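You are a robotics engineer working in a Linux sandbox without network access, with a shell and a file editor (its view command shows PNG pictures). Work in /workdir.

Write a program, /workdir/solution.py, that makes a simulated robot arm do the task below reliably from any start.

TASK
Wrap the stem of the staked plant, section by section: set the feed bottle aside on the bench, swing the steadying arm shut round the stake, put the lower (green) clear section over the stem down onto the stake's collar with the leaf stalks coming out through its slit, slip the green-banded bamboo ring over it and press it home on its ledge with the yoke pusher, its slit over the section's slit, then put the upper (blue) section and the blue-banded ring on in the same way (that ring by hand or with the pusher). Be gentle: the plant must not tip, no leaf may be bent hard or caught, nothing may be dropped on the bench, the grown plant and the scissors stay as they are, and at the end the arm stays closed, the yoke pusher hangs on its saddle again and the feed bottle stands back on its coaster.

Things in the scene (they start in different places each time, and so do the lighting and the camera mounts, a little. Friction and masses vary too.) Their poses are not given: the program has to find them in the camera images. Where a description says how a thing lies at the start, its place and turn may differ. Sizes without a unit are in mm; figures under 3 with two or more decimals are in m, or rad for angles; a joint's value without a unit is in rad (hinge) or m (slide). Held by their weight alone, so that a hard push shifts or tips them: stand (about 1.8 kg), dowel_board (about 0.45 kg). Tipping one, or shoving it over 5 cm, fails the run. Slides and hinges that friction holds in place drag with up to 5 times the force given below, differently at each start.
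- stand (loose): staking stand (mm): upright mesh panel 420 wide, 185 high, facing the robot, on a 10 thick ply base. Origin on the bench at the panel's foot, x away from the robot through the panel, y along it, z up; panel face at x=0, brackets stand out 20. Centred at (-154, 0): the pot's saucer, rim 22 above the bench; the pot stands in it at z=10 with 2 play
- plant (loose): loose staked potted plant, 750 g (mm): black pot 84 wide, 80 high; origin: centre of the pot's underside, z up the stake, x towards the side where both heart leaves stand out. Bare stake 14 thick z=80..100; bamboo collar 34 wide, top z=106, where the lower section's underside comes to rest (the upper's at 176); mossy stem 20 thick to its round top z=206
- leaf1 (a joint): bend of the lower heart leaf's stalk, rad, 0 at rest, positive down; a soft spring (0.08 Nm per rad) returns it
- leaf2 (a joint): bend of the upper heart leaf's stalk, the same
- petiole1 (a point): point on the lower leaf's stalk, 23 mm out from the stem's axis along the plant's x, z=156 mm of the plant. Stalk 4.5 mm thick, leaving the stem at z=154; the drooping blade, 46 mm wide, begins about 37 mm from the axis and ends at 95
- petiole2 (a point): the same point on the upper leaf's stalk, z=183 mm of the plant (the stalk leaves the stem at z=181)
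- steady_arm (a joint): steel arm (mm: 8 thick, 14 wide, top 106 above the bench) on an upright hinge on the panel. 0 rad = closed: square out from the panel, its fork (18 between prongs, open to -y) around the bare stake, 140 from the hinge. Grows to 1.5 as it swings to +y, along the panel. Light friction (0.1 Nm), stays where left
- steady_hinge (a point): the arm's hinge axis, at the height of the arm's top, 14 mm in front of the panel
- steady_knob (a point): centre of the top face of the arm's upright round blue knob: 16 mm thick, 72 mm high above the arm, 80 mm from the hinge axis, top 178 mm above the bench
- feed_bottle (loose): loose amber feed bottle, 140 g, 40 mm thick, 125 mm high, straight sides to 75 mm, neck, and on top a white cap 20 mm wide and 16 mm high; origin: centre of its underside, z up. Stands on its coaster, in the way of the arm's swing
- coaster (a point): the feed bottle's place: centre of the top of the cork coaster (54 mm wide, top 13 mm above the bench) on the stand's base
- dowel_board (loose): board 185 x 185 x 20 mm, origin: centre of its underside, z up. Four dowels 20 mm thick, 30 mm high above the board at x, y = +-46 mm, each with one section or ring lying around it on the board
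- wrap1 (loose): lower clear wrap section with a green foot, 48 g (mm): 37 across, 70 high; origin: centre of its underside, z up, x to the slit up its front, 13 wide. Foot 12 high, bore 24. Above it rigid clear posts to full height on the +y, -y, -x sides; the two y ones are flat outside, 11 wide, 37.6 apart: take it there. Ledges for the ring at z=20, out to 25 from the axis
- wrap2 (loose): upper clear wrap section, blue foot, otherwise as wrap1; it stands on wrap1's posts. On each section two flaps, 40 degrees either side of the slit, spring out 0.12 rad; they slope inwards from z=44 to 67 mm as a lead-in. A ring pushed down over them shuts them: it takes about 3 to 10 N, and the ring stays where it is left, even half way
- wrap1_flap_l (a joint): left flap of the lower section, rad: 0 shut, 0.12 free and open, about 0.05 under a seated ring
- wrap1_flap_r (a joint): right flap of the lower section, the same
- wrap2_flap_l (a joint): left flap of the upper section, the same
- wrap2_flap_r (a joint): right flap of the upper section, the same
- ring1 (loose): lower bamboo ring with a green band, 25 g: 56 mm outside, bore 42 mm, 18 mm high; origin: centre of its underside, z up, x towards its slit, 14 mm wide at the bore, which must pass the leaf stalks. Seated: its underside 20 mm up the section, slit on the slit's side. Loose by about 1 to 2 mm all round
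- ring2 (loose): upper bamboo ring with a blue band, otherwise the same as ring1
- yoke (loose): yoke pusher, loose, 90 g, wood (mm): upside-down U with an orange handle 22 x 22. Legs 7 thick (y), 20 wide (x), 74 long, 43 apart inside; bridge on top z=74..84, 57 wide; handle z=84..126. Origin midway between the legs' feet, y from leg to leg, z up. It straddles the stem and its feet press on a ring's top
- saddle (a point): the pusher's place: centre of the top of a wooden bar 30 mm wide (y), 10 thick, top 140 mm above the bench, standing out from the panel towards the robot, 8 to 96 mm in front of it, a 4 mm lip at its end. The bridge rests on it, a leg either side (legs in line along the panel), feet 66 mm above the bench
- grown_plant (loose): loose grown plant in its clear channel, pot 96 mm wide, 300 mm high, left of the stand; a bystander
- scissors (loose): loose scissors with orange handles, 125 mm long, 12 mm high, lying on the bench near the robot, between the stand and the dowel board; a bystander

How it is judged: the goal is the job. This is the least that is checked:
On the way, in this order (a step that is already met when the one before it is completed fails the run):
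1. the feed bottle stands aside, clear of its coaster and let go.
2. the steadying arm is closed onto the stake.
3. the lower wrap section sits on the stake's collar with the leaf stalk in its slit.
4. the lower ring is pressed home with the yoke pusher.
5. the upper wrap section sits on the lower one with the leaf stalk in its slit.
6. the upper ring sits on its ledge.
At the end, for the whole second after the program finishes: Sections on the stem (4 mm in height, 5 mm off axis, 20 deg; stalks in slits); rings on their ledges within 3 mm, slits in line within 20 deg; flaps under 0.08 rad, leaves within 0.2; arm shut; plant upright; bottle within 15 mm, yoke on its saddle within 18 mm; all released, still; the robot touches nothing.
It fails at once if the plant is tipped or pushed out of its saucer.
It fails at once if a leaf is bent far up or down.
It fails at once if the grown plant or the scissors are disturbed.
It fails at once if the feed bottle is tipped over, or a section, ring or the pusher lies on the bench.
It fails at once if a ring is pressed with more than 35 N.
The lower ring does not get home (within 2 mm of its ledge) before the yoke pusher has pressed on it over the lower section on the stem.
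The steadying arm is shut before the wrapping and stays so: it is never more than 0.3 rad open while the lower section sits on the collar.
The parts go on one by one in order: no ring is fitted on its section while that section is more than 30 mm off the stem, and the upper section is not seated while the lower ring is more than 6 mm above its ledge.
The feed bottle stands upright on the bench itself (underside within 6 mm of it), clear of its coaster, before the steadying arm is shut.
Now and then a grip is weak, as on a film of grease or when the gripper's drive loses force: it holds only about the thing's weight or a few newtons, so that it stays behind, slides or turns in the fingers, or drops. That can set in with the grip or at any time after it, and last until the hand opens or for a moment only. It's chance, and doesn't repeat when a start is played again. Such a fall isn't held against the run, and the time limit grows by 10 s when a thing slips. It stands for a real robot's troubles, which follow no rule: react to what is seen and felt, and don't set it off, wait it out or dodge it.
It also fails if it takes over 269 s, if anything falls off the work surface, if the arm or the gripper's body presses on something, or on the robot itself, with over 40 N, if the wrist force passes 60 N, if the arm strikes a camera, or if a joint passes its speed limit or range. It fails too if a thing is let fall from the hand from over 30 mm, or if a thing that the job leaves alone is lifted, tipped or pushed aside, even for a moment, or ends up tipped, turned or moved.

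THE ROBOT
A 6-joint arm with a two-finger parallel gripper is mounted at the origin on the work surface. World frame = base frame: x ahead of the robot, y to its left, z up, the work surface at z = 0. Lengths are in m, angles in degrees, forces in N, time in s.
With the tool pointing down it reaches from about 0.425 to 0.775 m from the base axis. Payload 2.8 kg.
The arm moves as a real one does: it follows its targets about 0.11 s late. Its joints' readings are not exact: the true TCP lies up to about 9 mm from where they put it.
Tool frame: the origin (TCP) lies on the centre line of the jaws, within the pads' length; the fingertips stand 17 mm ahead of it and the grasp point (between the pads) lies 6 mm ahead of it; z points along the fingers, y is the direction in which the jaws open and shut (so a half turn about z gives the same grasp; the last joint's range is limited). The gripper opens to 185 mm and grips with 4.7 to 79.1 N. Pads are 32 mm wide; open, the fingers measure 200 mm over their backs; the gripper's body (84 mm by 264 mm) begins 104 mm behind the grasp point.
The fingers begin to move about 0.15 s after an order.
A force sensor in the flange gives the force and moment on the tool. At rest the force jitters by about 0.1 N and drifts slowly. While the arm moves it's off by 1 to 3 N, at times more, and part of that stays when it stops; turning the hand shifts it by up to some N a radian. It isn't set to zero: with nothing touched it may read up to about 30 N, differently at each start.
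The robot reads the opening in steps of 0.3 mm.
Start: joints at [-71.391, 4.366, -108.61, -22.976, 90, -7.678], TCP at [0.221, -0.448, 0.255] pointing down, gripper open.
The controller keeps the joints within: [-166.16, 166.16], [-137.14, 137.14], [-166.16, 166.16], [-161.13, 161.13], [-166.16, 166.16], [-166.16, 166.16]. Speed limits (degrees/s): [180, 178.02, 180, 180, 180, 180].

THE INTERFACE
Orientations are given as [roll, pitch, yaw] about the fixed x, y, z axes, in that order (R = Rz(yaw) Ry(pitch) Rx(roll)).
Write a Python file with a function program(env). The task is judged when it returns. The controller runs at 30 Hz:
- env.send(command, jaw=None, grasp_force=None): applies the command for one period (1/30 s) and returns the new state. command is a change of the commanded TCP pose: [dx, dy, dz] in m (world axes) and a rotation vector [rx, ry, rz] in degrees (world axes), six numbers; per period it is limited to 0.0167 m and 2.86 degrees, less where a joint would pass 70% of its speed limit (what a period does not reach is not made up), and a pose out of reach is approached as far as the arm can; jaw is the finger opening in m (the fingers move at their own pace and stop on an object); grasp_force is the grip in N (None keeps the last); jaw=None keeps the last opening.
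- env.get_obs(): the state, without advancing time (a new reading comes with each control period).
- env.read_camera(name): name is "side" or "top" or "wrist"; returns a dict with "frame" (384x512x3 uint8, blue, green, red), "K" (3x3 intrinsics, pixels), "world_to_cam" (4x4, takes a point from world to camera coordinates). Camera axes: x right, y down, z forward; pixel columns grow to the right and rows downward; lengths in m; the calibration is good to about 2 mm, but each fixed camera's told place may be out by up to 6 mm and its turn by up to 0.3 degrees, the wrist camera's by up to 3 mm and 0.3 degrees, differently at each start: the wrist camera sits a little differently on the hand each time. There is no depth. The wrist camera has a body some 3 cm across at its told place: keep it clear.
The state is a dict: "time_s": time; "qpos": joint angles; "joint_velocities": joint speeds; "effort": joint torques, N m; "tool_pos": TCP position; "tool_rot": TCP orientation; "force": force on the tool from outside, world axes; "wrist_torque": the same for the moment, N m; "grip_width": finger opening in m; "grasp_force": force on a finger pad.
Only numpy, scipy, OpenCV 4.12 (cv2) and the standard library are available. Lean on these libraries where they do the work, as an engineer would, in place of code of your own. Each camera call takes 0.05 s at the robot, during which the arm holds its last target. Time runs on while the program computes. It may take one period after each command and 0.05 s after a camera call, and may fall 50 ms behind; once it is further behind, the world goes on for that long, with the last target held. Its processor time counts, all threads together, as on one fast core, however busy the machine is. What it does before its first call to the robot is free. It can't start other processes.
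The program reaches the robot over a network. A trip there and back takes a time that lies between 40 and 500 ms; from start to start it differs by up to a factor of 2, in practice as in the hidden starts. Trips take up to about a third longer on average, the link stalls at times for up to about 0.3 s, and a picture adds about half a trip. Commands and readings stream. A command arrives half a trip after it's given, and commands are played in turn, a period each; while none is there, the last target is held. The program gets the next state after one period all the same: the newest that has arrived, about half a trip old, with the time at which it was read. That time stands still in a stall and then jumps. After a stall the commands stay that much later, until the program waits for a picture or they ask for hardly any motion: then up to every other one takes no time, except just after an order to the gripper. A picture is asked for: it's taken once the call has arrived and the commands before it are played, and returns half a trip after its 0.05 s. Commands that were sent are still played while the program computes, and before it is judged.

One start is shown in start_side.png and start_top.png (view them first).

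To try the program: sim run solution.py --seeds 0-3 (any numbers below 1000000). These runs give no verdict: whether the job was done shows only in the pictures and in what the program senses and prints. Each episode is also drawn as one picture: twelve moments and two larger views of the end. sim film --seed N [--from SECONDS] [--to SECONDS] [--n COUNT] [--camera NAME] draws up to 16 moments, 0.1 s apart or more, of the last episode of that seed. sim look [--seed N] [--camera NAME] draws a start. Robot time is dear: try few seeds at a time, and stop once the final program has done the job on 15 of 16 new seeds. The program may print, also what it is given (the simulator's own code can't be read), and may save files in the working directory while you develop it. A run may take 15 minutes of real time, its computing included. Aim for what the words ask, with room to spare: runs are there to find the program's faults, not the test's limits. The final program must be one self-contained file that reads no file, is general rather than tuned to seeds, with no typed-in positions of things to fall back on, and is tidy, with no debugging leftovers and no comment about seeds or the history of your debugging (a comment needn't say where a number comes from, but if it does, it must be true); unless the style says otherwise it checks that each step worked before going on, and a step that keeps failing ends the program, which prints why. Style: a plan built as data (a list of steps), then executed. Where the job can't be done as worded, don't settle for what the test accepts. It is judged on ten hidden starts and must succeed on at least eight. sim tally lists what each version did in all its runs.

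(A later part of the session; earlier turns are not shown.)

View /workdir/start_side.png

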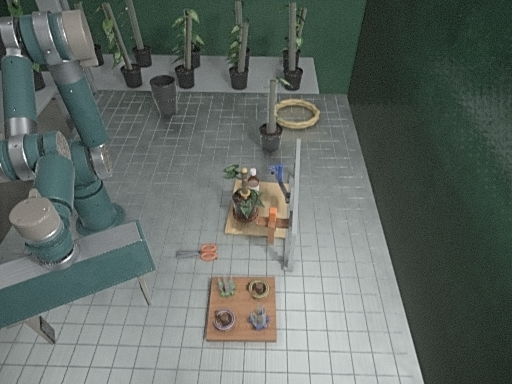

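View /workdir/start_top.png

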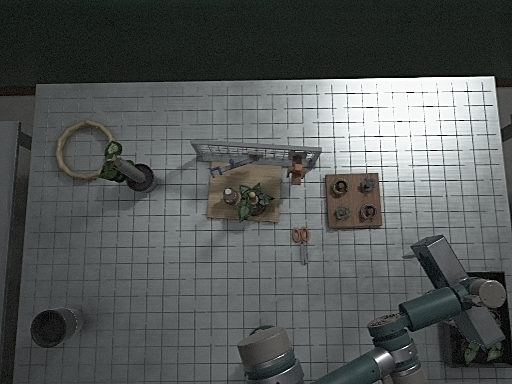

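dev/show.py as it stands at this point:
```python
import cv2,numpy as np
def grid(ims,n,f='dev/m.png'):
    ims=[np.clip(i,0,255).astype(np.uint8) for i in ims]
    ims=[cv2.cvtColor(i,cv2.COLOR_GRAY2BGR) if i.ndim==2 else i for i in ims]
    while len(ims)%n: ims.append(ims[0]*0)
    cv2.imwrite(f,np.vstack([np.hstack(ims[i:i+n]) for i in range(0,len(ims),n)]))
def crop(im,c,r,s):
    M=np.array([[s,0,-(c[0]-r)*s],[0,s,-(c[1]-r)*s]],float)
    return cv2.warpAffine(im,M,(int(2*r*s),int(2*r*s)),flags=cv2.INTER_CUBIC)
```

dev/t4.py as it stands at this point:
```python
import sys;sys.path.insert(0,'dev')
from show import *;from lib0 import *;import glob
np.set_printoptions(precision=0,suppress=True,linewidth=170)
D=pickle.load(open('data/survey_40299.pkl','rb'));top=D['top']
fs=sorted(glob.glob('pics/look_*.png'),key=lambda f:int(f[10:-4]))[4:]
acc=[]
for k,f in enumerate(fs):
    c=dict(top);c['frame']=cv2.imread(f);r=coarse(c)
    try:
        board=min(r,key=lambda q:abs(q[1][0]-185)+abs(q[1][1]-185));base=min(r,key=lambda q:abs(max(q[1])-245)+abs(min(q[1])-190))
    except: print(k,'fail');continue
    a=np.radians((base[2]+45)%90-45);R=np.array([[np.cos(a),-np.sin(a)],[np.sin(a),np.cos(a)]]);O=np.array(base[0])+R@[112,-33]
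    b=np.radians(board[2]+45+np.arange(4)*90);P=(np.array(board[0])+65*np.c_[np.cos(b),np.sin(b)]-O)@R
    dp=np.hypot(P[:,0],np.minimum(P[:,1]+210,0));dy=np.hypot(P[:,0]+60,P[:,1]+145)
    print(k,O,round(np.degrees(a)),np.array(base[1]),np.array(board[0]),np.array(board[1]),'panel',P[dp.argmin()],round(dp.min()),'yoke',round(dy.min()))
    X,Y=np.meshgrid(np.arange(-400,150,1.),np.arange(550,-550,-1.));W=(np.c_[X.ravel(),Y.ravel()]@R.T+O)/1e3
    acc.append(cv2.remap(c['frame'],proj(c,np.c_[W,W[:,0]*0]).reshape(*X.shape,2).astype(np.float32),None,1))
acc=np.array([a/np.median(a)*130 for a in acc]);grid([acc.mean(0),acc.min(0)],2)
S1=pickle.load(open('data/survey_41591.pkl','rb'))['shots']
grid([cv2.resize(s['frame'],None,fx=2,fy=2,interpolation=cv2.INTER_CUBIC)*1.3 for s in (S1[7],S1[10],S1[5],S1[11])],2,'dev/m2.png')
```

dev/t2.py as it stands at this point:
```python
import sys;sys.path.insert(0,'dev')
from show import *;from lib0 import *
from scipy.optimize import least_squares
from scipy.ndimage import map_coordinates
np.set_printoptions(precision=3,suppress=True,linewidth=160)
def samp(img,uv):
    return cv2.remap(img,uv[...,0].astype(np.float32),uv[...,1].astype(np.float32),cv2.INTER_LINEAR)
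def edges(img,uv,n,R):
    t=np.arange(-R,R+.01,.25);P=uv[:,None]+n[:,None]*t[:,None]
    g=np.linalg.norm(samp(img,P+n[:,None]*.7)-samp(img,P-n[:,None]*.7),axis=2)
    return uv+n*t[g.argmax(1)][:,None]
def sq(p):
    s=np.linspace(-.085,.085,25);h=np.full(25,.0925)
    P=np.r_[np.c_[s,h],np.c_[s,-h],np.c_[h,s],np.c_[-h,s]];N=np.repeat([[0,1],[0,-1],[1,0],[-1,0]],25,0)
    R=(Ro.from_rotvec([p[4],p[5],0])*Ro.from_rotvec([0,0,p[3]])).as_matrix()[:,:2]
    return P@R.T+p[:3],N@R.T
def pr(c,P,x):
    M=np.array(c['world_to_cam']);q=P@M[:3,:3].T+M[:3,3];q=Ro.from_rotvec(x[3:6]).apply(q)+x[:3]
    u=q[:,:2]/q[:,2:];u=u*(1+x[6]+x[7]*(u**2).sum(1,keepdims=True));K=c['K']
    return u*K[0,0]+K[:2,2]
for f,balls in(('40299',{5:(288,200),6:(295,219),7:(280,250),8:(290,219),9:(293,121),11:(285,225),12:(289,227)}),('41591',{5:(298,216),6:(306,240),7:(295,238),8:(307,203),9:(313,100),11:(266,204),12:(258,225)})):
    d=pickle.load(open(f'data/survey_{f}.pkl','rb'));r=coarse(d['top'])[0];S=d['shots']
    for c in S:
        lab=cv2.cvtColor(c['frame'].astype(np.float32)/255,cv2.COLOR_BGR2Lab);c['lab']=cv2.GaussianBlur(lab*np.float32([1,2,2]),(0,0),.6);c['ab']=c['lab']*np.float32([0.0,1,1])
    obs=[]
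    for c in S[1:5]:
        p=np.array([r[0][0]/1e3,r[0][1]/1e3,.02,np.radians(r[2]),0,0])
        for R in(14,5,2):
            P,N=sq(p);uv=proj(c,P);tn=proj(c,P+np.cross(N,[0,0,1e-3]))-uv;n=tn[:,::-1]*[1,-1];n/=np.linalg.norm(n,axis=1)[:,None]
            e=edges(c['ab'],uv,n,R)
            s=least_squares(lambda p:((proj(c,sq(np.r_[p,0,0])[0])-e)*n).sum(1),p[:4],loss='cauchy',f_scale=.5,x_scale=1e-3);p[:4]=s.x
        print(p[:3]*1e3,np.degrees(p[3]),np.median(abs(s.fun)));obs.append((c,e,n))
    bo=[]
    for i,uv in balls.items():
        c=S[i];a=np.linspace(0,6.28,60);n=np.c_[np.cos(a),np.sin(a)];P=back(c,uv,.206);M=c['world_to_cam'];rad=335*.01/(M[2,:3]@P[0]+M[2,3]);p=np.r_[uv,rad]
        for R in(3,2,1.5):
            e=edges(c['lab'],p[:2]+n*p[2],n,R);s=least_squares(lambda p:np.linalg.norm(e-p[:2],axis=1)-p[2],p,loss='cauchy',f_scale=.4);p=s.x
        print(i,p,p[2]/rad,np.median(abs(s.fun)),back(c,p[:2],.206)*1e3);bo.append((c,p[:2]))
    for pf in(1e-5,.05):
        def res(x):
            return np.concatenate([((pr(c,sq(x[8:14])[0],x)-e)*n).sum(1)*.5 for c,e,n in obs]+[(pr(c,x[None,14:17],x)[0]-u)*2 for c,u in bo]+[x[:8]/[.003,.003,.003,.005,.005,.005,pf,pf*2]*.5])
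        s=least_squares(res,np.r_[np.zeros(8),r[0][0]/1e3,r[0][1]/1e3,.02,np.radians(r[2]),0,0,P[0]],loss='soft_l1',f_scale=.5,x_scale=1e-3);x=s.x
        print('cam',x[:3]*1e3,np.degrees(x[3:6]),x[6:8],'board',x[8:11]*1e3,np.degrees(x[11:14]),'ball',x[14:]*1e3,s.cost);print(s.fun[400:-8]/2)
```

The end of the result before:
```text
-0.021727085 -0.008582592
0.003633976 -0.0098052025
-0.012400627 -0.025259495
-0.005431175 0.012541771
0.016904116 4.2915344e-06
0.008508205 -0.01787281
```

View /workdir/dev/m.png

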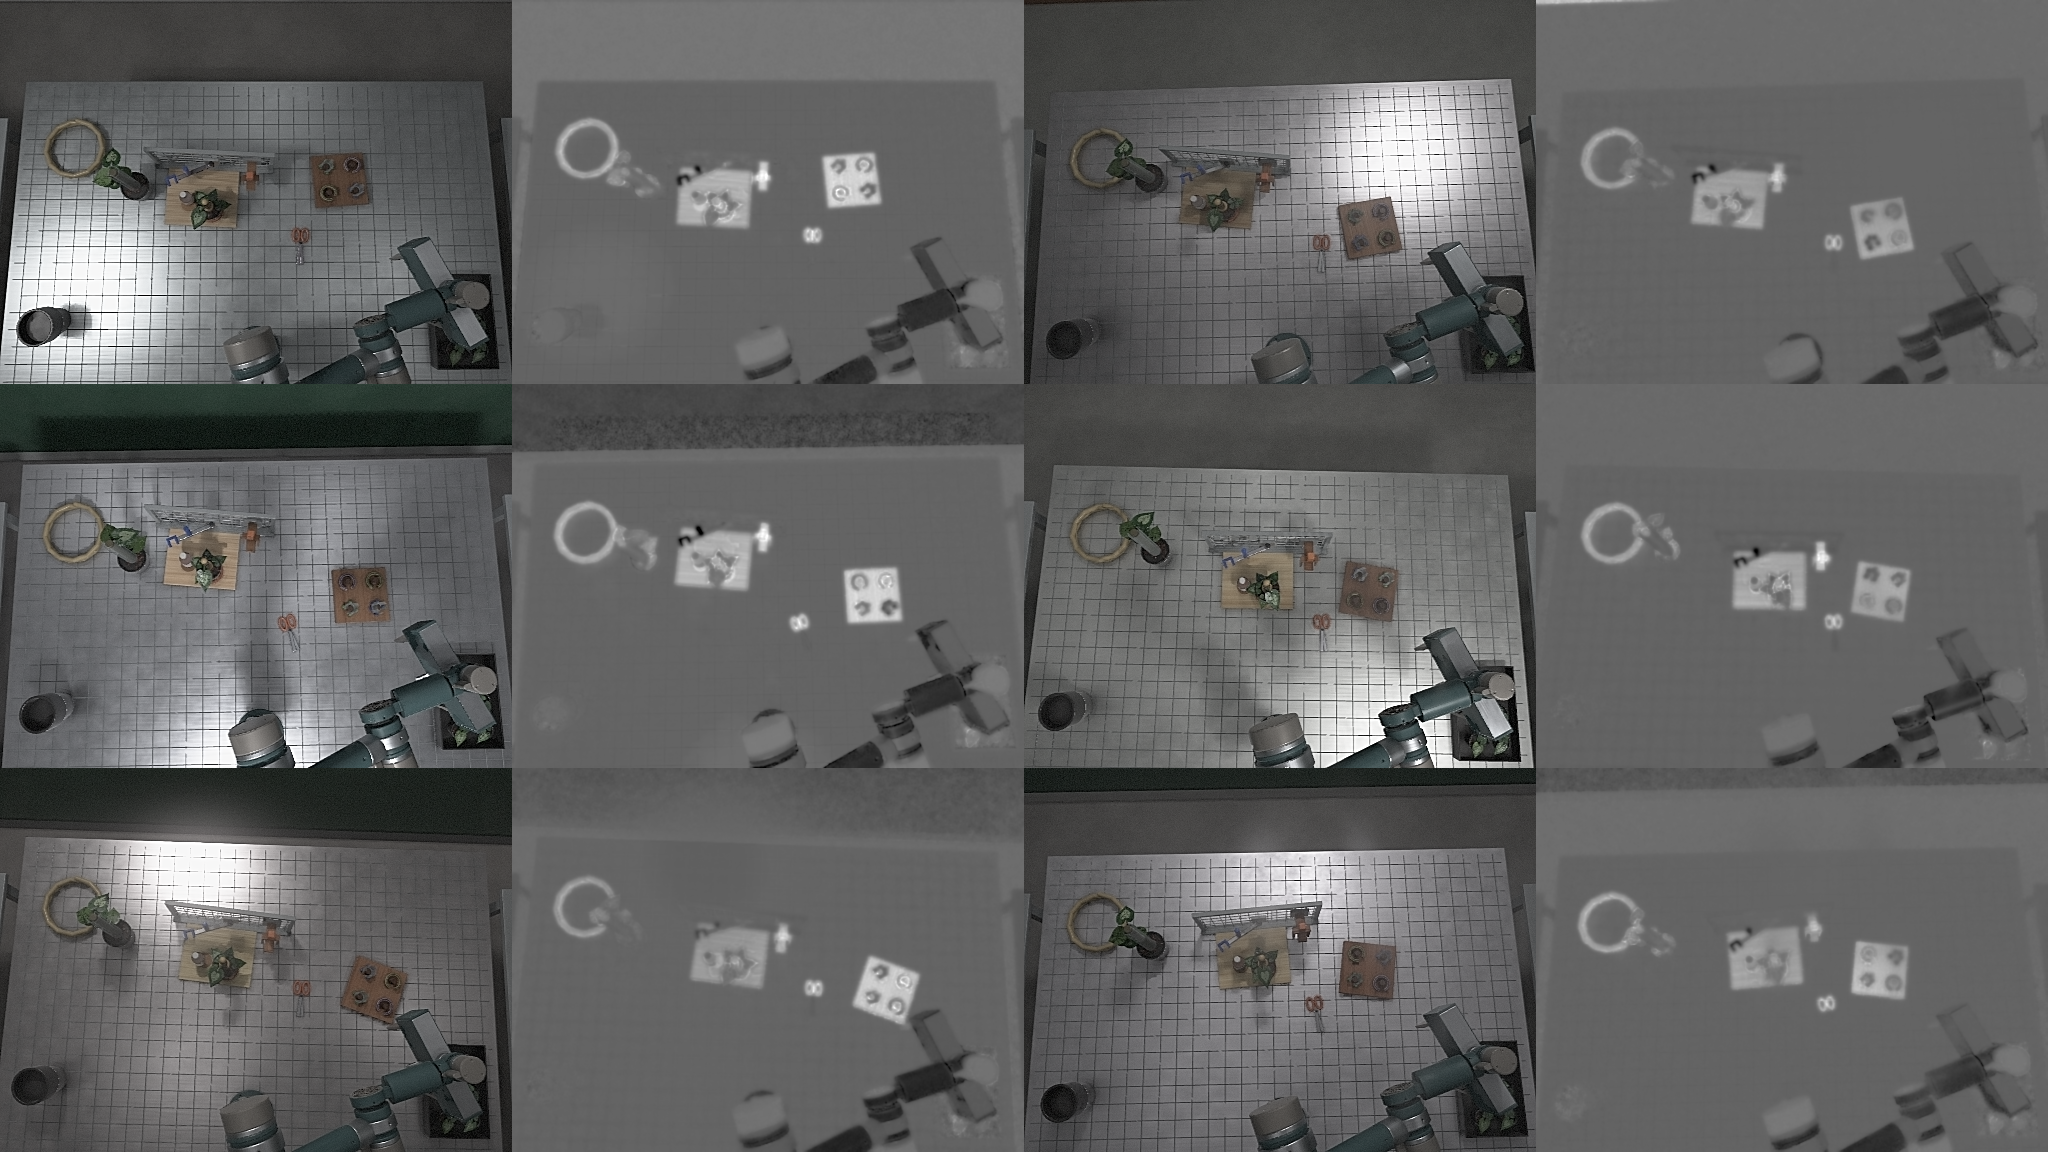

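```bash
cd /workdir; cat > dev/a_vision.py <<'E'
"""Wrap the stem of a staked plant with two clear sections and two bamboo rings.

PLAN, at the end of the file, lists the steps; program() runs them in turn.  Every step checks
its own result and is tried again if it did not work.  Lengths are in mm, angles in degrees and
forces in N.  A pose is (x, y, z, yaw) in the frame that the arm's joint readings give.
"""
from collections import namedtuple
from functools import cached_property

import cv2
import numpy as np
from scipy.optimize import least_squares
from scipy.spatial.transform import Rotation

cv2.setNumThreads(1)


class StepFailed(Exception):
    """A step did not have the result it was meant to have."""


def require(condition, complaint):
    if not condition:
        raise StepFailed(complaint)


# ------------------------------------------------------------------------------------ geometry

def wrap(angle, period=360.0):
    return (angle + period / 2) % period - period / 2


def unit(angle):
    """Level unit vector(s) at the given heading(s)."""
    a = np.radians(angle)
    return np.stack([np.cos(a), np.sin(a), np.zeros_like(a)], axis=-1)


def heading(vector):
    return np.degrees(np.arctan2(vector[1], vector[0]))


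def turned(points, yaw):
    c, s, _ = unit(yaw)
    return np.asarray(points, float) @ np.array([[c, s, 0], [-s, c, 0], [0, 0, 1]])


def placed(points, pose):
    """Points given in a thing's own frame, in the frame in which it has this pose."""
    return turned(points, pose[3]) + pose[:3]


def apart(a, b):
    """Level distance between two points or poses."""
    return float(np.hypot(a[0] - b[0], a[1] - b[1]))


def box(xs, ys, zs):
    return np.array([(x, y, z) for x in xs for y in ys for z in zs], float)


def cylinder(radius, zs, x=0.0):
    return np.vstack([radius * unit(np.arange(0.0, 360, 20)) + (x, 0, z) for z in zs])


def rim(*sides):
    """Points along straight sides ((x0, y0), (x1, y1)) that run anticlockwise round a top face,
    and the direction of the side at each."""
    points = np.vstack([np.linspace((*a, 0), (*b, 0), 26)[1:-1] for a, b in sides])
    along = np.repeat([unit(heading(np.subtract(b, a))) for a, b in sides], 24, axis=0)
    return points, along


# The things' shapes in their own frames, as lists of convex solids.
BOARD_TOP, BASE_TOP = 20, 10
BOARD = [box((-92.5, 92.5), (-92.5, 92.5), (0, BOARD_TOP))]
BOARD_CORNERS = [(92.5, 92.5), (-92.5, 92.5), (-92.5, -92.5), (92.5, -92.5)]
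BOARD_RIM = rim(*zip(BOARD_CORNERS, np.roll(BOARD_CORNERS, -1, axis=0)))
DOWELS = box((-46, 46), (-46, 46), (BOARD_TOP,))
BASE = [box((-210, -10), (-90, 160), (0, BASE_TOP))]
BASE_RIM = rim(((-20, 160), (-210, 160)), ((-210, 160), (-210, -90)), ((-210, -90), (-20, -90)))
PANEL = box((-8, 14), (-210, 210), (0, 185))
HINGE = np.array([-14.0, 0, 0])
STEADY_ARM = [cylinder(8, (106, 178), x=-80), box((-155, -149), (-18, 15), (98, 106)),
              box((-131, -125), (-18, 15), (98, 106)), box((-155, -125), (9, 15), (98, 106))]
STEM_BALL = np.array([-154.0, 0, 206])       # centre of the stem's round top, on the stand
LEDGES = [turned(box((18.5, 25), (-4.5, 4.5), (17, 20)), a) for a in (52, 127, 180, -127, -52)]
BAND = [np.vstack([r * unit(np.array([a, a + 16.0])) + (0, 0, 18) for r in (22.5, 26.5)])
        for a in np.arange(20, 340, 16)]
CAP = [cylinder(10, (109, 125))]
COASTER = [cylinder(27, (0,))]
HANDLE = [box((-11, 11), (-11, 11), (84, 126))]
YOKE = HANDLE + [box((-10, 10), (-28.5, 28.5), (74, 84)), box((-10, 10), (21.5, 28.5), (0, 74)),
                 box((-10, 10), (-28.5, -21.5), (0, 74))]
SADDLE = [box((-96, -8), (-15, 15), (130, 140))]
GROWN_POT = [cylinder(45, (0, 85))]


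# -------------------------------------------------------------------------------------- vision

Match = namedtuple("Match", "pose score")


def ramp(value, low, high):
    return np.clip((value - low) / (high - low), 0, 1)


def sample(image, pixels):
    return cv2.remap(image, pixels.astype(np.float32), None, cv2.INTER_LINEAR,
                     borderMode=cv2.BORDER_REPLICATE)


def vertex(values, i):
    """Where, near index i, a parabola through the three values there has its peak."""
    if not 0 < i < len(values) - 1:
        return float(i)
    a, b, c = values[i - 1:i + 2]
    return i + 0.5 * (a - c) / min(a - 2 * b + c, -1e-9)


class View:
    """One picture with its camera's pose.  Colours are judged by the logarithms of red/green and
    green/blue, which shadows leave alone."""

    COLOURS = {
        "wood": lambda rg, gb: ramp(rg + gb, 0.06, 0.22),
        "brown": lambda rg, gb: ramp(rg, 0.10, 0.25),
        "orange": lambda rg, gb: ramp(rg, 0.30, 0.48),
        "green": lambda rg, gb: ramp(gb - rg, 0.12, 0.45) * ramp(-rg, -0.15, 0),
        "leaf": lambda rg, gb: ramp(gb - rg, 0.05, 0.18) * ramp(-rg, -0.04, 0.02),
        "blue": lambda rg, gb: ramp(-gb, 0.03, 0.30),
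        "white": lambda rg, gb: ramp(-rg, -0.09, -0.04) * ramp(-abs(gb), -0.16, -0.08),
    }

    def __init__(self, shot, camera, vividness=1.0):
        self.image = shot["frame"].astype(np.float32)
        self.K = np.array(shot["K"])
        self.camera = camera
        self.vividness = vividness

    @cached_property
    def chroma(self):
        log = np.log(cv2.GaussianBlur(self.image, (0, 0), 0.7) + 4)
        rg, gb = log[..., 2] - log[..., 1], log[..., 1] - log[..., 0]
        grey = (abs(rg) + abs(gb) < 0.16)[::4, ::4]
        return [(c - np.median(c[::4, ::4][grey])) / self.vividness for c in (rg, gb)]

    def mask(self, colour):
        """How much, from 0 to 1, each pixel has the named colour."""
        if colour == "black":
            light = cv2.medianBlur(self.image.mean(axis=2), 5)
            return ramp(-light / np.median(light), -0.7, -0.4)
        return self.COLOURS[colour](*self.chroma).astype(np.float32)

    def project(self, points):
        q = (np.asarray(points) - self.camera[:3, 3]) @ self.camera[:3, :3] @ self.K.T
        return q[..., :2] / q[..., 2:]

    def on_level(self, pixel, z):
        """The point at height z that is seen at this pixel."""
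        ray = self.camera[:3, :3] @ np.linalg.solve(self.K, [*pixel, 1])
        return self.camera[:3, 3] + ray * (z - self.camera[2, 3]) / ray[2]

    def pixels_per_mm(self, point):
        return self.K[0, 0] / ((point - self.camera[:3, 3]) @ self.camera[:3, 2])

    def find(self, solids, colour, guess, reach, turns=(0.0,)):
        """The pose, at the guess's height, within reach of it and turned from it by one of the
        given angles, at which the solids best cover the colour.  A perfect fit scores about 1."""
        mask = self.mask(colour)
        rough = self._search(solids, mask, np.array(guess, float), reach, turns)
        fine_turns = np.arange(-6.0, 7, 2) if len(turns) > 1 else turns
        return self._search(solids, mask, rough.pose, 0.0, fine_turns)

    def _search(self, solids, mask, guess, reach, turns):
        matches = [self._slide(solids, mask, guess + (0, 0, 0, t), reach) for t in turns]
        scores = [m.score for m in matches]
        best = int(np.argmax(scores))
        yaw = guess[3] + np.interp(vertex(scores, best), np.arange(len(turns)), turns)
        return Match(np.r_[matches[best].pose[:3], yaw], scores[best])

    def _slide(self, solids, mask, pose, reach):
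        """Draw the solids at this pose and slide the drawing's outline over the mask."""
        outlines = [self.project(placed(s, pose)) for s in solids]
        corner = np.floor(np.vstack(outlines).min(axis=0)).astype(int) - 8
        size = np.ceil(np.vstack(outlines).max(axis=0)).astype(int) + 9 - corner
        if size.max() > 2 * max(mask.shape):
            return Match(pose, 0.0)
        fine = np.zeros(4 * size[::-1], np.uint8)
        for outline in outlines:
            hull = cv2.convexHull(np.int32(((outline - corner) * 4 + 1.5) * 16))
            cv2.fillConvexPoly(fine, hull, 255, shift=4)
        drawing = cv2.resize(fine, tuple(size), interpolation=cv2.INTER_AREA) / np.float32(255)
        drawing = cv2.GaussianBlur(drawing, (0, 0), 0.8)
        template = drawing - cv2.GaussianBlur(drawing, (0, 0), 2.5)
        centre = placed(np.vstack(solids).mean(axis=0), pose)
        margin = int(reach * self.pixels_per_mm(centre)) + 3
        extent = size + 2 * margin
        window = cv2.getRectSubPix(mask, tuple(extent), tuple(corner + (size - 1) / 2))
        fit = cv2.matchTemplate(window, template, cv2.TM_CCORR) / (template * drawing).sum()
        _, score, _, (u, v) = cv2.minMaxLoc(fit)
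        shift = np.array([vertex(fit[v], u), vertex(fit[:, u], v)]) - margin
        moved = self.on_level(self.project(centre) + shift, centre[2]) - centre
        return Match(pose + np.r_[moved, 0], score)

    def trace_rim(self, outline, guess):
        """Find the edge of a wooden top face: its pose, the edge's pixels and their normals."""
        points, along = outline
        warmth = cv2.GaussianBlur(self.image[..., 2] - self.image[..., 0], (0, 0), 0.8)
        pose = np.array(guess, float)
        for span in (16, 5, 2):
            pixels = self.project(placed(points, pose))
            normals = (self.project(placed(points + along, pose)) - pixels)[:, ::-1] * (-1, 1)
            normals /= np.linalg.norm(normals, axis=1, keepdims=True)
            steps = np.arange(-span, span + 0.1, 0.25)
            across = pixels[:, None] + normals[:, None] * steps[:, None]
            fall = sample(warmth, across - normals[:, None]) - sample(warmth, across + normals[:, None])
            edge = pixels + normals * steps[fall.argmax(axis=1), None]
            normals *= fall.max(axis=1, keepdims=True) > 3
            fit = least_squares(
                lambda p: ((self.project(placed(points, p)) - edge) * normals).sum(axis=1),
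                pose, loss="cauchy", f_scale=span / 5, max_nfev=12)
            pose = fit.x
        require(np.mean((abs(fit.fun) < 1) & normals.any(axis=1)) > 0.35, "a wooden edge is unclear")
        return pose, edge, normals

    def find_ball(self, guess, reach):
        """The pixel at the centre of the stem's round, tan top."""
        scale = self.pixels_per_mm(guess)
        sight = (guess - self.camera[:3, 3]) / np.linalg.norm(guess - self.camera[:3, 3])
        across = np.linalg.svd(sight[None])[2][1:]
        start = self.project(guess)
        outline = self.project(guess + 10 * unit(np.arange(0.0, 360, 9))[:, :2] @ across) - start
        normals = outline / np.linalg.norm(outline, axis=1, keepdims=True)
        rg, gb = self.chroma
        light = np.log(cv2.GaussianBlur(self.image[..., 2], (0, 0), 0.7) + 40)
        shades = np.dstack([light, 2 * rg, 2 * gb]).astype(np.float32)
        tan = np.exp(-((rg - 0.18) / 0.09) ** 2 - ((gb - 0.33) / 0.12) ** 2).astype(np.float32)

        def contrast(pixels):
            return np.linalg.norm(sample(shades, pixels + normals) - sample(shades, pixels - normals), axis=2)

        steps = np.arange(-reach * scale, reach * scale)
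        centres = (start + box(steps, steps, (0,))[:, :2])[:, None]
        score = (np.sqrt(np.minimum(contrast(centres + outline), 0.4)).mean(axis=1)
                 * sample(tan, centres + 0.8 * outline).mean(axis=1))
        require(score.max() > 0.15, "the stem's top is not to be seen")
        ball = np.r_[centres[score.argmax(), 0], 1.0]
        for span in (2.5, 1.5):
            steps = np.arange(-span, span + 0.1, 0.2)
            pixels = ball[:2] + ball[2] * outline
            edge = pixels + normals * steps[contrast(pixels + normals * steps[:, None, None]).argmax(axis=0), None]
            ball = least_squares(
                lambda b: np.r_[((b[:2] + b[2] * outline - edge) * normals).sum(axis=1), 20 * (b[2] - 1)],
                ball, loss="soft_l1", f_scale=0.4).x
        return ball[:2]

    def leaf_heading(self, ball):
        """The side to which the heart leaves stand out, seen from over the stem."""
        angles = np.arange(0.0, 360, 0.5)
        radii = np.arange(58.0, 84, 2)
        fan = ball - (0, 0, 18) + unit(angles)[:, None] * radii[:, None]
        cover = sample(self.mask("leaf"), self.project(fan)).mean(axis=1)
        nearness = ramp(-abs(wrap(angles[::4, None] - angles)), -20, 0)
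        side = angles[::4][np.argmax(nearness @ cover)]
        for _ in range(3):
            off = wrap(angles - side)
            weight = cover * (abs(off) < 27)
            require(weight.sum() > 25, "the heart leaves are not to be seen")
            side += np.average(off, weights=weight)
        return side


def told_pose(shot):
    """Camera to world, as the camera's calibration has it."""
    pose = np.linalg.inv(shot["world_to_cam"])
    pose[:3, 3] *= 1000
    return pose


def transform(rotation, position):
    matrix = np.eye(4)
    matrix[:3, :3], matrix[:3, 3] = rotation.as_matrix(), position
    return matrix


class HandEye:
    """What the told pose of the wrist camera leaves out: how the camera sits on the hand (errors
    0-2 a shift, 3-5 a turn), and how the hand leans (6, 7) although the joints read plumb."""

    SPREAD = np.array([3, 3, 0.1, 0.4, 0.4, 0.6, 0.7, 0.7])

    def __init__(self, shot, state):
        tool = transform(Rotation.from_euler("xyz", state["tool_rot"], degrees=True),
                         1000 * np.asarray(state["tool_pos"]))
        self.mount = np.linalg.inv(tool) @ told_pose(shot)
        self.errors = np.zeros(8)

    def lean(self, position):
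        return Rotation.from_rotvec(turned((*self.errors[6:], 0), heading(position)), degrees=True)

    def camera(self, shot):
        tool = told_pose(shot) @ np.linalg.inv(self.mount)
        tool[:3, :3] = self.lean(tool[:3, 3]).as_matrix() @ tool[:3, :3]
        mount = self.mount @ transform(Rotation.from_rotvec(self.errors[3:6], degrees=True), 0)
        mount[:3, 3] += self.errors[:3]
        return tool @ mount
E
cat > dev/t5.py <<'E'
import sys;sys.path.insert(0,'dev')
from show import *;from a_vision import *;import glob,pickle,time
np.set_printoptions(precision=1,suppress=True,linewidth=170)
D=pickle.load(open('data/survey_40299.pkl','rb'));top=D['top']
def rough(v):
    b=v.find(BOARD,'brown',(500,0,0,0),550,np.arange(-45.,45,7.5));s=v.find(BASE,'wood',(600,0,0,0),450,np.arange(-30.,31,6))
    p=v.find(GROWN_POT,'black',np.r_[placed((-100,380,0),s.pose),0],170)
    h=v.find(YOKE,'brown',np.r_[placed((-55,-145,66),s.pose),s.pose[3]],50)
    return b,s,p,h
fs=sorted(glob.glob('pics/look_*.png'),key=lambda f:int(f[10:-4]))[4:]
o=[]
for k,f in enumerate(fs):
    c=dict(top);c['frame']=cv2.imread(f);v=View(c,told_pose(c));t=time.time();b,s,p,h=rough(v)
    print(k,b.pose,'%.2f'%b.score,s.pose,'%.2f'%s.score,turned(p.pose[:3]-s.pose[:3],-s.pose[3]),'%.2f'%p.score,turned(h.pose[:3]-s.pose[:3],-s.pose[3]),'%.2f %.2f'%(h.score,time.time()-t))
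for f in('40299','41591'):
    D=pickle.load(open(f'data/survey_{f}.pkl','rb'));b,s,p,h=rough(View(D['top'],told_pose(D['top'])));V=[View(c,told_pose(c)) for c in D['shots']]
    for v in V[1:5]:
        t=time.time();B=v.trace_rim(BOARD_RIM,b.pose+(0,0,20,0))[0]-(0,0,20,0);print('board',B,time.time()-t)
        for sol,col in((LEDGES,'green'),(LEDGES,'blue'),(BAND,'green'),(BAND,'blue')):
            t=time.time();m=[v.find(sol,col,np.r_[d,0],10,np.arange(0.,360,10)) for d in placed(DOWELS,B)];print('  ',col,len(sol),['%.2f'%x.score for x in m],max(m,key=lambda x:x.score).pose,round(time.time()-t,2))
    for i in(5,6,7,8,9,11,12):
        v=V[i]
        try:S=v.trace_rim(BASE_RIM,s.pose+(0,0,10,0))[0]-(0,0,10,0)
        except StepFailed as e: print(e)
        loc=lambda P:turned(P[:3]-S[:3],-S[3])
        g=placed(STEM_BALL,S);px=v.find_ball(g,10);ball=v.on_level(px,g[2])
        a=v.find(STEADY_ARM,'blue',np.r_[placed(HINGE,S),S[3]],3,np.arange(-90.,5,3));c=v.find(CAP,'white',np.r_[placed((-128,80,13),S),0],30)
        print(i,S,px,loc(ball),'leaf %.1f'%v.leaf_heading(ball),'arm',loc(a.pose),'%.1f %.2f'%(a.pose[3]-S[3],a.score),'cap',loc(c.pose),'%.2f'%c.score)
    for sol,col,g in((HANDLE,'orange',(-55,-145,66)),(SADDLE,'brown',(0,-145,0))):
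        m=V[10].find(sol,col,np.r_[placed(g,S),S[3]],30);print(loc(m.pose),m.score)
E
python3 dev/t5.py
```

```text
0 [ 403.4 -324.6    0.   -29.4] 0.64 [632.7 -83.8   0.   -6.7] 0.78 [-58.5 541.1   0. ] 0.45 [ -50.7 -133.9   66. ] 0.45 0.22
1 [ 409.3 -308.8    0.     9.1] 0.76 [624.9 113.7   0.    5.9] 0.78 [-22.7 331.7   0. ] 0.60 [ -56.7 -136.4   66. ] 0.49 0.17
2 [ 516.9 -328.3    0.    -6.5] 0.75 [649.6   9.    0.   -5.4] 0.82 [-56.4 401.    0. ] 0.54 [ -53.2 -128.8   66. ] 0.46 0.17
3 [ 606.3 -295.6    0.     4.7] 0.53 [650.7 105.7   0.    0.9] 0.79 [ 27.1 363.1   0. ] 0.68 [ -62.4 -121.9   66. ] 0.36 0.16
4 [ 495.5 -277.4    0.     4.2] 0.39 [641.5  63.8   0.   -3.8] 0.77 [-90.2 387.7   0. ] 0.63 [ -56.1 -124.9   66. ] 0.41 0.20
5 [ 586.9 -285.1    0.     5.6] 0.56 [627.2 153.1   0.   -2.4] 0.77 [-83.3 272.8   0. ] 0.50 [ -60.6 -125.7   66. ] 0.38 0.21
6 [ 505.8 -381.1    0.    -8.7] 0.51 [689.3  91.1   0.   -2. ] 0.80 [-28.1 364.1   0. ] 0.51 [ -61.6 -132.6   66. ] 0.49 0.20
7 [ 493.3 -314.3    0.    11.2] 0.58 [647.3  50.5   0.   -4.4] 0.84 [-53.6 353.1   0. ] 0.59 [ -55.  -130.9   66. ] 0.37 0.16
8 [ 471.4 -404.     0.     7. ] 0.51 [669.9  43.2   0.    3.3] 0.81 [-59.  390.9   0. ] 0.65 [ -59.8 -129.5   66. ] 0.40 0.16
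9 [ 469.1 -396.3    0.     8.8] 0.46 [689.7   1.    0.    3.6] 0.78 [-62.5 441.4   0. ] 0.49 [ -64.1 -126.    66. ] 0.51 0.17
10 [ 478.2 -379.6    0.    23.2] 0.69 [645.9  66.9   0.   -2.1] 0.76 [-93.2 388.5   0. ] 0.51 [ -55.2 -124.7   66. ] 0.35 0.19
11 [ 497.7 -340.3    0.   -22.4] 0.59 [727.9  28.1   0.   -5.4] 0.81 [-127.7  401.8    0. ] 0.52 [ -56.6 -130.5   66. ] 0.34 0.14
12 [ 501.4 -298.1    0.    -7.3] 0.60 [653.9  65.6   0.   -5.2] 0.83 [-82.8 380.6   0. ] 0.56 [ -62.3 -135.5   66. ] 0.45 0.17
13 [ 478.  -241.3    0.    22.1] 0.50 [668.4  16.6   0.   -1.9] 0.83 [-83.4 442.5   0. ] 0.15 [ -67.5 -127.2   66. ] 0.38 0.16
14 [ 541.8 -273.2    0.   -12.8] 0.44 [665.2 144.8   0.    5.3] 0.83 [-28.6 287.2   0. ] 0.50 [ -52.7 -132.9   66. ] 0.32 0.16
15 [ 423.9 -304.8    0.    10.6] 0.15 [624.1 178.9   0.   -4.8] 0.64 [-65.5 280.9   0. ] 0.49 [ -53.2 -131.9   66. ] 0.36 0.16
16 [ 484.1 -334.1    0.    -4.2] 0.67 [636.6  24.1   0.   -1.6] 0.80 [-24.9 414.9   0. ] 0.49 [ -58.3 -131.2   66. ] 0.49 0.15
17 [ 408.7 -347.6    0.   -32.3] 0.34 [679.  -79.5   0.   -2.8] 0.84 [-80.3 496.9   0. ] 0.36 [ -64.5 -129.3   66. ] 0.49 0.17
18 [ 477.  -355.7    0.     3.4] 0.57 [705.1 152.7   0.   -4.3] 0.77 [-130.3  281.     0. ] 0.43 [ -51.1 -131.3   66. ] 0.36 0.17
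19 [ 515.6 -332.8    0.    -8.2] 0.44 [655.3  62.9   0.   -5.5] 0.80 [-70.8 405.1   0. ] 0.55 [ -59.1 -129.6   66. ] 0.39 0.18
20 [ 495.3 -306.6    0.    -9.4] 0.19 [633.3  49.8   0.   -0.3] 0.73 [-10.  396.9   0. ] 0.54 [ -54.9 -129.4   66. ] 0.35 0.18
21 [ 438.6 -402.1    0.   -20.2] 0.48 [660.   93.5   0.   -6.5] 0.57 [-89.6 375.    0. ] 0.15 [ -54.1 -138.    66. ] 0.39 0.18
22 [ 505.9 -357.5    0.    14.1] 0.79 [683.  126.5   0.    2.6] 0.83 [-78.4 346.5   0. ] 0.55 [ -54.9 -133.1   66. ] 0.32 0.20
23 [ 481.3 -322.6    0.     5.9] 0.46 [647.3  31.9   0.   -5.5] 0.80 [-64.7 391.8   0. ] 0.54 [ -62.3 -129.1   66. ] 0.38 0.17
24 [ 470.3 -295.7    0.    -5.9] 0.44 [636.5  47.3   0.    0.1] 0.85 [-62.3 406.9   0. ] 0.34 [ -45.4 -134.1   66. ] 0.40 0.20
25 [ 457.9 -229.8    0.   -16.1] 0.26 [639.   83.4   0.    0.3] 0.69 [-27.7 377.1   0. ] 0.49 [ -57.9 -128.    66. ] 0.40 0.20
26 [ 489.  -309.4    0.     9.1] 0.42 [647.   12.    0.    2.4] 0.80 [ -7.9 420.6   0. ] 0.55 [ -47.1 -126.1   66. ] 0.44 0.17
27 [ 396.7 -383.8    0.   -19.1] 0.61 [720.1 -93.8   0.   -2.6] 0.81 [-127.8  488.6    0. ] 0.62 [ -53.6 -128.1   66. ] 0.46 0.17
28 [ 477.7 -293.8    0.    -9.7] 0.67 [651.6  74.9   0.   -5.3] 0.83 [-66.4 378.3   0. ] 0.56 [ -51.5 -132.1   66. ] 0.43 0.16
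29 [ 493.9 -315.     0.    12.3] 0.69 [617.7  43.9   0.   -1.5] 0.78 [-83.  396.6   0. ] 0.63 [ -48.4 -130.3   66. ] 0.53 0.23
30 [ 518.8 -377.5    0.    25.5] 0.75 [688.7 -47.5   0.    2.1] 0.79 [-23.3 467.6  -0. ] 0.52 [ -49.6 -132.9   66. ] 0.48 0.26
31 [ 401.1 -398.1    0.   -14.3] 0.49 [567.9 -98.8   0.   -5.1] 0.81 [  2.3 556.    0. ] 0.57 [ -45.9 -131.5   66. ] 0.47 0.29
32 [ 493.3 -338.6    0.    -5.4] 0.67 [641.2  30.    0.   -1.9] 0.81 [-65.5 393.1   0. ] 0.54 [ -55.5 -128.7   66. ] 0.51 0.25
33 [ 512.2 -329.8    0.    -2.2] 0.66 [664.8  37.4   0.   -4. ] 0.78 [-38.2 407.5   0. ] 0.64 [ -62.3 -133.8   66. ] 0.45 0.18
34 [ 490.7 -338.     0.    11. ] 0.27 [609.3  44.6   0.    3.3] 0.75 [ -8. 390.   0.] 0.47 [ -46.7 -123.    66. ] 0.36 0.26
35 [ 473.8 -310.8    0.    -7.9] 0.46 [631.5  40.5   0.    7.9] 0.79 [ -9.4 403.    0. ] 0.51 [ -44.9 -129.    66. ] 0.45 0.18
36 [ 478.9 -279.1    0.     5.9] 0.44 [639.5  65.2   0.   -1. ] 0.82 [-40.1 410.5   0. ] 0.54 [ -53.9 -135.3   66. ] 0.42 0.18
37 [ 497.3 -297.2    0.    -2.7] 0.66 [657.3  64.5   0.    4.7] 0.84 [-25.9 381.8   0. ] 0.49 [ -60.8 -133.1   66. ] 0.42 0.14
38 [ 474.7 -282.     0.     7.7] 0.46 [638.   46.7   0.    1.2] 0.78 [-25.5 434.6   0. ] 0.48 [ -50.3 -128.7   66. ] 0.47 0.15
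39 [ 495.4 -392.5    0.   -27.2] 0.29 [595.8  88.    0.   -3. ] 0.81 [  7.6 344.5   0. ] 0.55 [ -57.2 -137.4   66. ] 0.38 0.16
40 [ 405.2 -414.2    0.   -40.3] 0.57 [605.6 149.9   0.   -5.4] 0.77 [-41.  316.6   0. ] 0.37 [ -53.2 -140.2   66. ] 0.40 0.23
41 [ 511.5 -300.8    0.    -5.5] 0.32 [659.5  79.    0.    6.1] 0.69 [-33.5 386.2   0. ] 0.63 [ -55.4 -130.2   66. ] 0.33 0.17
42 [ 469.8 -252.1    0.    27.1] 0.24 [640.6 102.5   0.    1.6] 0.69 [-61.3 360.2   0. ] 0.45 [ -47.6 -127.    66. ] 0.39 0.13
43 [ 467.9 -403.6    0.   -27.9] 0.58 [677.6 108.4   0.    4.7] 0.83 [-12.4 363.    0. ] 0.52 [ -58.1 -133.6   66. ] 0.39 0.15
44 [ 500.5 -304.8    0.    -7. ] 0.61 [636.9  22.1   0.    6.3] 0.77 [ 27.2 412.6   0. ] 0.40 [ -47.  -127.1   66. ] 0.46 0.15
45 [ 516.1 -368.3    0.    -3.9] 0.69 [665.2 149.4   0.    4.9] 0.78 [ -6.2 309.1   0. ] 0.59 [ -53.7 -131.5   66. ] 0.35 0.13
46 [ 476.3 -296.5    0.    -2.5] 0.45 [652.5  42.5   0.    3.4] 0.80 [-54.3 434.4   0. ] 0.56 [ -49.6 -132.6   66. ] 0.38 0.11
47 [ 470.7 -397.8    0.     5.6] 0.61 [588.1  35.8   0.   -3.4] 0.78 [-58.  405.9   0. ] 0.53 [ -56.  -126.4   66. ] 0.44 0.13
48 [ 496.4 -311.1    0.    -5.3] 0.97 [654.7  39.3   0.    2.3] 0.81 [-47.1 390.8   0. ] 0.42 [ -59.  -134.6   66. ] 0.49 0.20
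49 [ 478.5 -325.4    0.    -8.8] 0.50 [636.8  43.3   0.    3.8] 0.77 [-10.1 396.1   0. ] 0.18 [ -56.1 -124.5   66. ] 0.43 0.13
50 [ 494.9 -307.7    0.     2.8] 0.49 [657.8  45.4   0.    6.7] 0.77 [-19.5 384.3   0. ] 0.66 [ -56.8 -124.9   66. ] 0.40 0.12
51 [ 502.3 -327.6    0.     4. ] 0.73 [674.7  23.9   0.   -2.1] 0.74 [-94.5 402.7   0. ] 0.53 [ -61.7 -128.6   66. ] 0.46 0.13
52 [ 381.  -318.3    0.   -21.1] 0.47 [597.5 -20.6   0.   -8. ] 0.80 [-75.7 457.8   0. ] 0.53 [ -60.4 -136.1   66. ] 0.47 0.13
53 [ 505.5 -293.5    0.     8.1] 0.53 [634.   62.8   0.    6.5] 0.85 [ 21.5 398.4   0. ] 0.55 [ -56.8 -128.5   66. ] 0.42 0.13
54 [ 434.4 -273.9    0.   -14.2] 0.61 [650.2 116.5   0.    2.7] 0.78 [-48.3 324.    0. ] 0.55 [ -59.5 -133.2   66. ] 0.38 0.14
55 [ 452.6 -291.2    0.     2.9] 0.43 [598.5 160.9   0.   -5.1] 0.78 [-15.1 307.6   0. ] 0.62 [ -61.4 -140.4   66. ] 0.37 0.13
56 [ 604.8 -283.7    0.    18.7] 0.52 [689.5 117.6   0.    4.8] 0.83 [-53.9 324.8   0. ] 0.56 [ -41.5 -127.3   66. ] 0.31 0.12
57 [ 464.5 -304.3    0.    -0.4] 0.70 [647.7  45.7   0.   -3.2] 0.76 [-28.4 412.7   0. ] 0.54 [ -46.5 -131.8   66. ] 0.52 0.13
58 [ 521.3 -280.2    0.    -7. ] 0.44 [659.7  84.8   0.   -4.5] 0.76 [-47.3 379.8   0. ] 0.48 [ -46.3 -135.    66. ] 0.39 0.11
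59 [ 482.8 -241.8    0.   -17.4] 0.75 [722.2  12.6   0.   -2.1] 0.81 [-105.7  410.     0. ] 0.11 [ -66.4 -128.9   66. ] 0.49 0.10
board [ 406.1 -323.7    2.8  -30.1] 0.030061721801757812
   green 5 ['0.00', '0.01', '0.26', '0.86'] [ 468.8 -305.8   22.8  167.5] 0.28
   blue 5 ['0.27', '0.73', '0.00', '0.00'] [ 388.8 -260.8   22.8  137.2] 0.29
   green 20 ['0.00', '0.00', '0.80', '0.23'] [ 422.8 -386.8   22.8  204.7] 0.47
   blue 20 ['0.83', '0.27', '0.00', '0.00'] [ 340.7 -340.5   22.8  127.9] 0.42
board [ 406.2 -325.7    3.4  -30.1] 0.018832921981811523
   green 5 ['0.00', '0.01', '0.28', '0.96'] [ 468.8 -308.4   23.4  167.1] 0.34
   blue 5 ['0.31', '0.86', '0.00', '0.00'] [ 389.3 -262.9   23.4  135.9] 0.36
   green 20 ['0.00', '0.00', '0.88', '0.21'] [ 422.8 -389.6   23.4  204.8] 0.52
   blue 20 ['0.87', '0.25', '0.00', '0.00'] [ 340.9 -343.2   23.4  125.5] 0.56
board [ 406.1 -326.     3.7  -30.1] 0.02107524871826172
   green 5 ['0.00', '0.01', '0.29', '0.89'] [ 468.6 -308.7   23.7  167.1] 0.38
   blue 5 ['0.30', '0.83', '0.00', '0.00'] [ 389.2 -263.1   23.7  136. ] 0.31
   green 20 ['0.00', '0.01', '0.99', '0.21'] [ 422.6 -389.9   23.7  205.5] 0.58
   blue 20 ['0.99', '0.23', '0.00', '0.00'] [ 340.7 -343.4   23.7  127.6] 0.49
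board [ 409.1 -326.5    4.9  -30.1] 0.02385234832763672
   green 5 ['0.00', '0.00', '0.28', '0.64'] [ 471.3 -308.6   24.9  167.3] 0.43
   blue 5 ['0.28', '0.46', '0.00', '0.00'] [ 392.9 -264.5   24.9  137.4] 0.44
   green 20 ['0.00', '0.00', '0.97', '0.21'] [ 426.4 -390.4   24.9  205.9] 0.51
   blue 20 ['0.97', '0.11', '0.00', '0.00'] [ 344.5 -343.9   24.9  128.1] 0.56
5 [638.8 -86.1   7.9  -7.4] [288.3 200.8] [-153.7   -0.   206. ] leaf 180.7 arm [-12.3   0.4   0. ] -62.6 0.76 cap [-129.1   80.3   13. ] 1.01
6 [638.9 -86.3   6.9  -7.4] [294. 221.] [-153.2   -0.8  206. ] leaf 179.6 arm [-11.8   0.6   0. ] -62.7 0.73 cap [-128.9   80.3   13. ] 1.00
7 [636.6 -84.3   7.   -7.4] [279.9 252.7] [-155.9   -1.   206. ] leaf 16.4 arm [-14.   -0.4   0. ] -63.3 0.74 cap [-128.3   79.8   13. ] 0.92
8 [636.4 -85.8   6.6  -7.5] [288.2 218.4] [-154.1   -0.8  206. ] leaf 183.8 arm [-16.7  -1.5   0. ] -63.1 0.68 cap [-128.3   79.7   13. ] 0.96
9 [636.1 -87.    7.2  -7.6] [292.  120.9] [-153.7   -1.   206. ] leaf 183.6 arm [-14.8  -0.7  -0. ] -65.4 0.28 cap [-128.4   79.5   13. ] 0.99
11 [637.4 -83.5   6.6  -7.5] [285.2 223.6] [-154.9   -0.5  206. ] leaf 186.8 arm [-18.   -0.3   0. ] -63.3 0.69 cap [-130.    86.8   13. ] 0.55
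12 [638.7 -83.3   7.1  -7.4] [288.7 225.8] [-155.2   -0.   206. ] leaf 188.4 arm [-10.9   3.5   0. ] -62.3 0.67 cap [-129.3   81.7   13. ] 0.52
[ -47.9 -142.5   66. ] 0.2668716311454773
[  -4.2 -138.3    0. ] 0.596916675567627
board [ 423.9 -324.4    3.2    8.7] 0.026999950408935547
   green 5 ['0.66', '0.09', '0.00', '0.00'] [ 385.1 -377.    23.2  243.9] 0.34
   blue 5 ['0.00', '0.00', '0.83', '0.19'] [ 475.6 -362.4   23.2  144.5] 0.32
   green 20 ['0.20', '0.22', '0.00', '0.00'] [ 371.4 -284.7   23.2  166.9] 0.53
   blue 20 ['0.00', '0.00', '0.16', '0.57'] [ 462.5 -270.2   23.2  237.6] 0.52
board [ 422.1 -325.1    3.6    8.6] 0.02428913116455078
   green 5 ['0.81', '0.16', '0.00', '0.00'] [ 383.9 -378.    23.6  244.3] 0.32
   blue 5 ['0.00', '0.00', '0.62', '0.18'] [ 473.9 -363.3   23.6  144.3] 0.31
   green 20 ['0.24', '0.47', '0.00', '0.00'] [ 369.7 -285.7   23.6  169. ] 0.52
   blue 20 ['0.00', '0.00', '0.15', '0.60'] [ 460.7 -271.6   23.6  236.5] 0.47
board [ 422.  -325.3    3.7    8.7] 0.01929616928100586
   green 5 ['0.84', '0.23', '0.00', '0.00'] [ 383.6 -378.2   23.7  244.2] 0.31
   blue 5 ['0.00', '0.00', '0.65', '0.21'] [ 473.7 -363.4   23.7  144.6] 0.29
   green 20 ['0.27', '0.71', '0.00', '0.00'] [ 369.5 -285.7   23.7  162.1] 0.43
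   blue 20 ['0.00', '0.00', '0.15', '0.75'] [ 460.4 -271.7   23.7  235.5] 0.46
board [ 422.1 -327.3    4.7    8.6] 0.031389474868774414
   green 5 ['0.72', '0.24', '0.06', '0.00'] [ 383.2 -379.8   24.7  240.8] 0.31
   blue 5 ['0.00', '0.00', '0.60', '0.23'] [ 473.6 -364.7   24.7  143.9] 0.33
   green 20 ['0.33', '0.79', '0.04', '0.00'] [ 370.1 -288.3   24.7  161.8] 0.49
   blue 20 ['0.00', '0.00', '0.26', '0.83'] [ 461.1 -274.6   24.7  237.2] 0.46
5 [636.1  94.3   7.4   5.4] [298.3 217.4] [-154.7   -1.3  206. ] leaf 175.2 arm [-12.6  -0.5   0. ] -65.5 0.74 cap [-139.2   87.8   13. ] 0.86
6 [636.4  94.5   8.2   5.6] [305.7 240. ] [-155.1   -0.5  206. ] leaf 174.3 arm [-13.3  -0.7   0. ] -65.7 0.71 cap [-139.4   88.1   13. ] 0.84
7 [636.9  97.6   6.5   5.5] [295.6 239.1] [-156.2   -1.   206. ] leaf 30.0 arm [-18.7  -2.   -0. ] -66.1 0.68 cap [-139.8   88.    13. ] 0.68
8 [636.5  96.5   6.7   5.3] [306.5 202.4] [-155.2   -1.3  206. ] leaf 180.0 arm [-18.4  -2.3   0. ] -66.2 0.64 cap [-139.3   87.4   13. ] 0.67
9 [636.1  95.3   7.3   5.3] [313.  101.9] [-154.6   -1.5  206. ] leaf 179.7 arm [-16.8  -1.7  -0. ] -65.8 0.35 cap [-139.4   87.5   13. ] 0.72
Traceback (most recent call last):
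  File "/workdir/dev/t5.py", line 28, in <module>
    print(i,S,px,loc(ball),'leaf %.1f'%v.leaf_heading(ball),'arm',loc(a.pose),'%.1f %.2f'%(a.pose[3]-S[3],a.score),'cap',loc(c.pose),'%.2f'%c.score)
                                       ~~~~~~~~~~~~~~^^^^^^
  File "/workdir/dev/a_vision.py", line 269, in leaf_heading
    require(weight.sum() > 25, "the heart leaves are not to be seen")
    ~~~~~~~^^^^^^^^^^^^^^^^^^^^^^^^^^^^^^^^^^^^^^^^^^^^^^^^^^^^^^^^^^
  File "/workdir/dev/a_vision.py", line 24, in require
    raise StepFailed(complaint)
a_vision.StepFailed: the heart leaves are not to be seen
```

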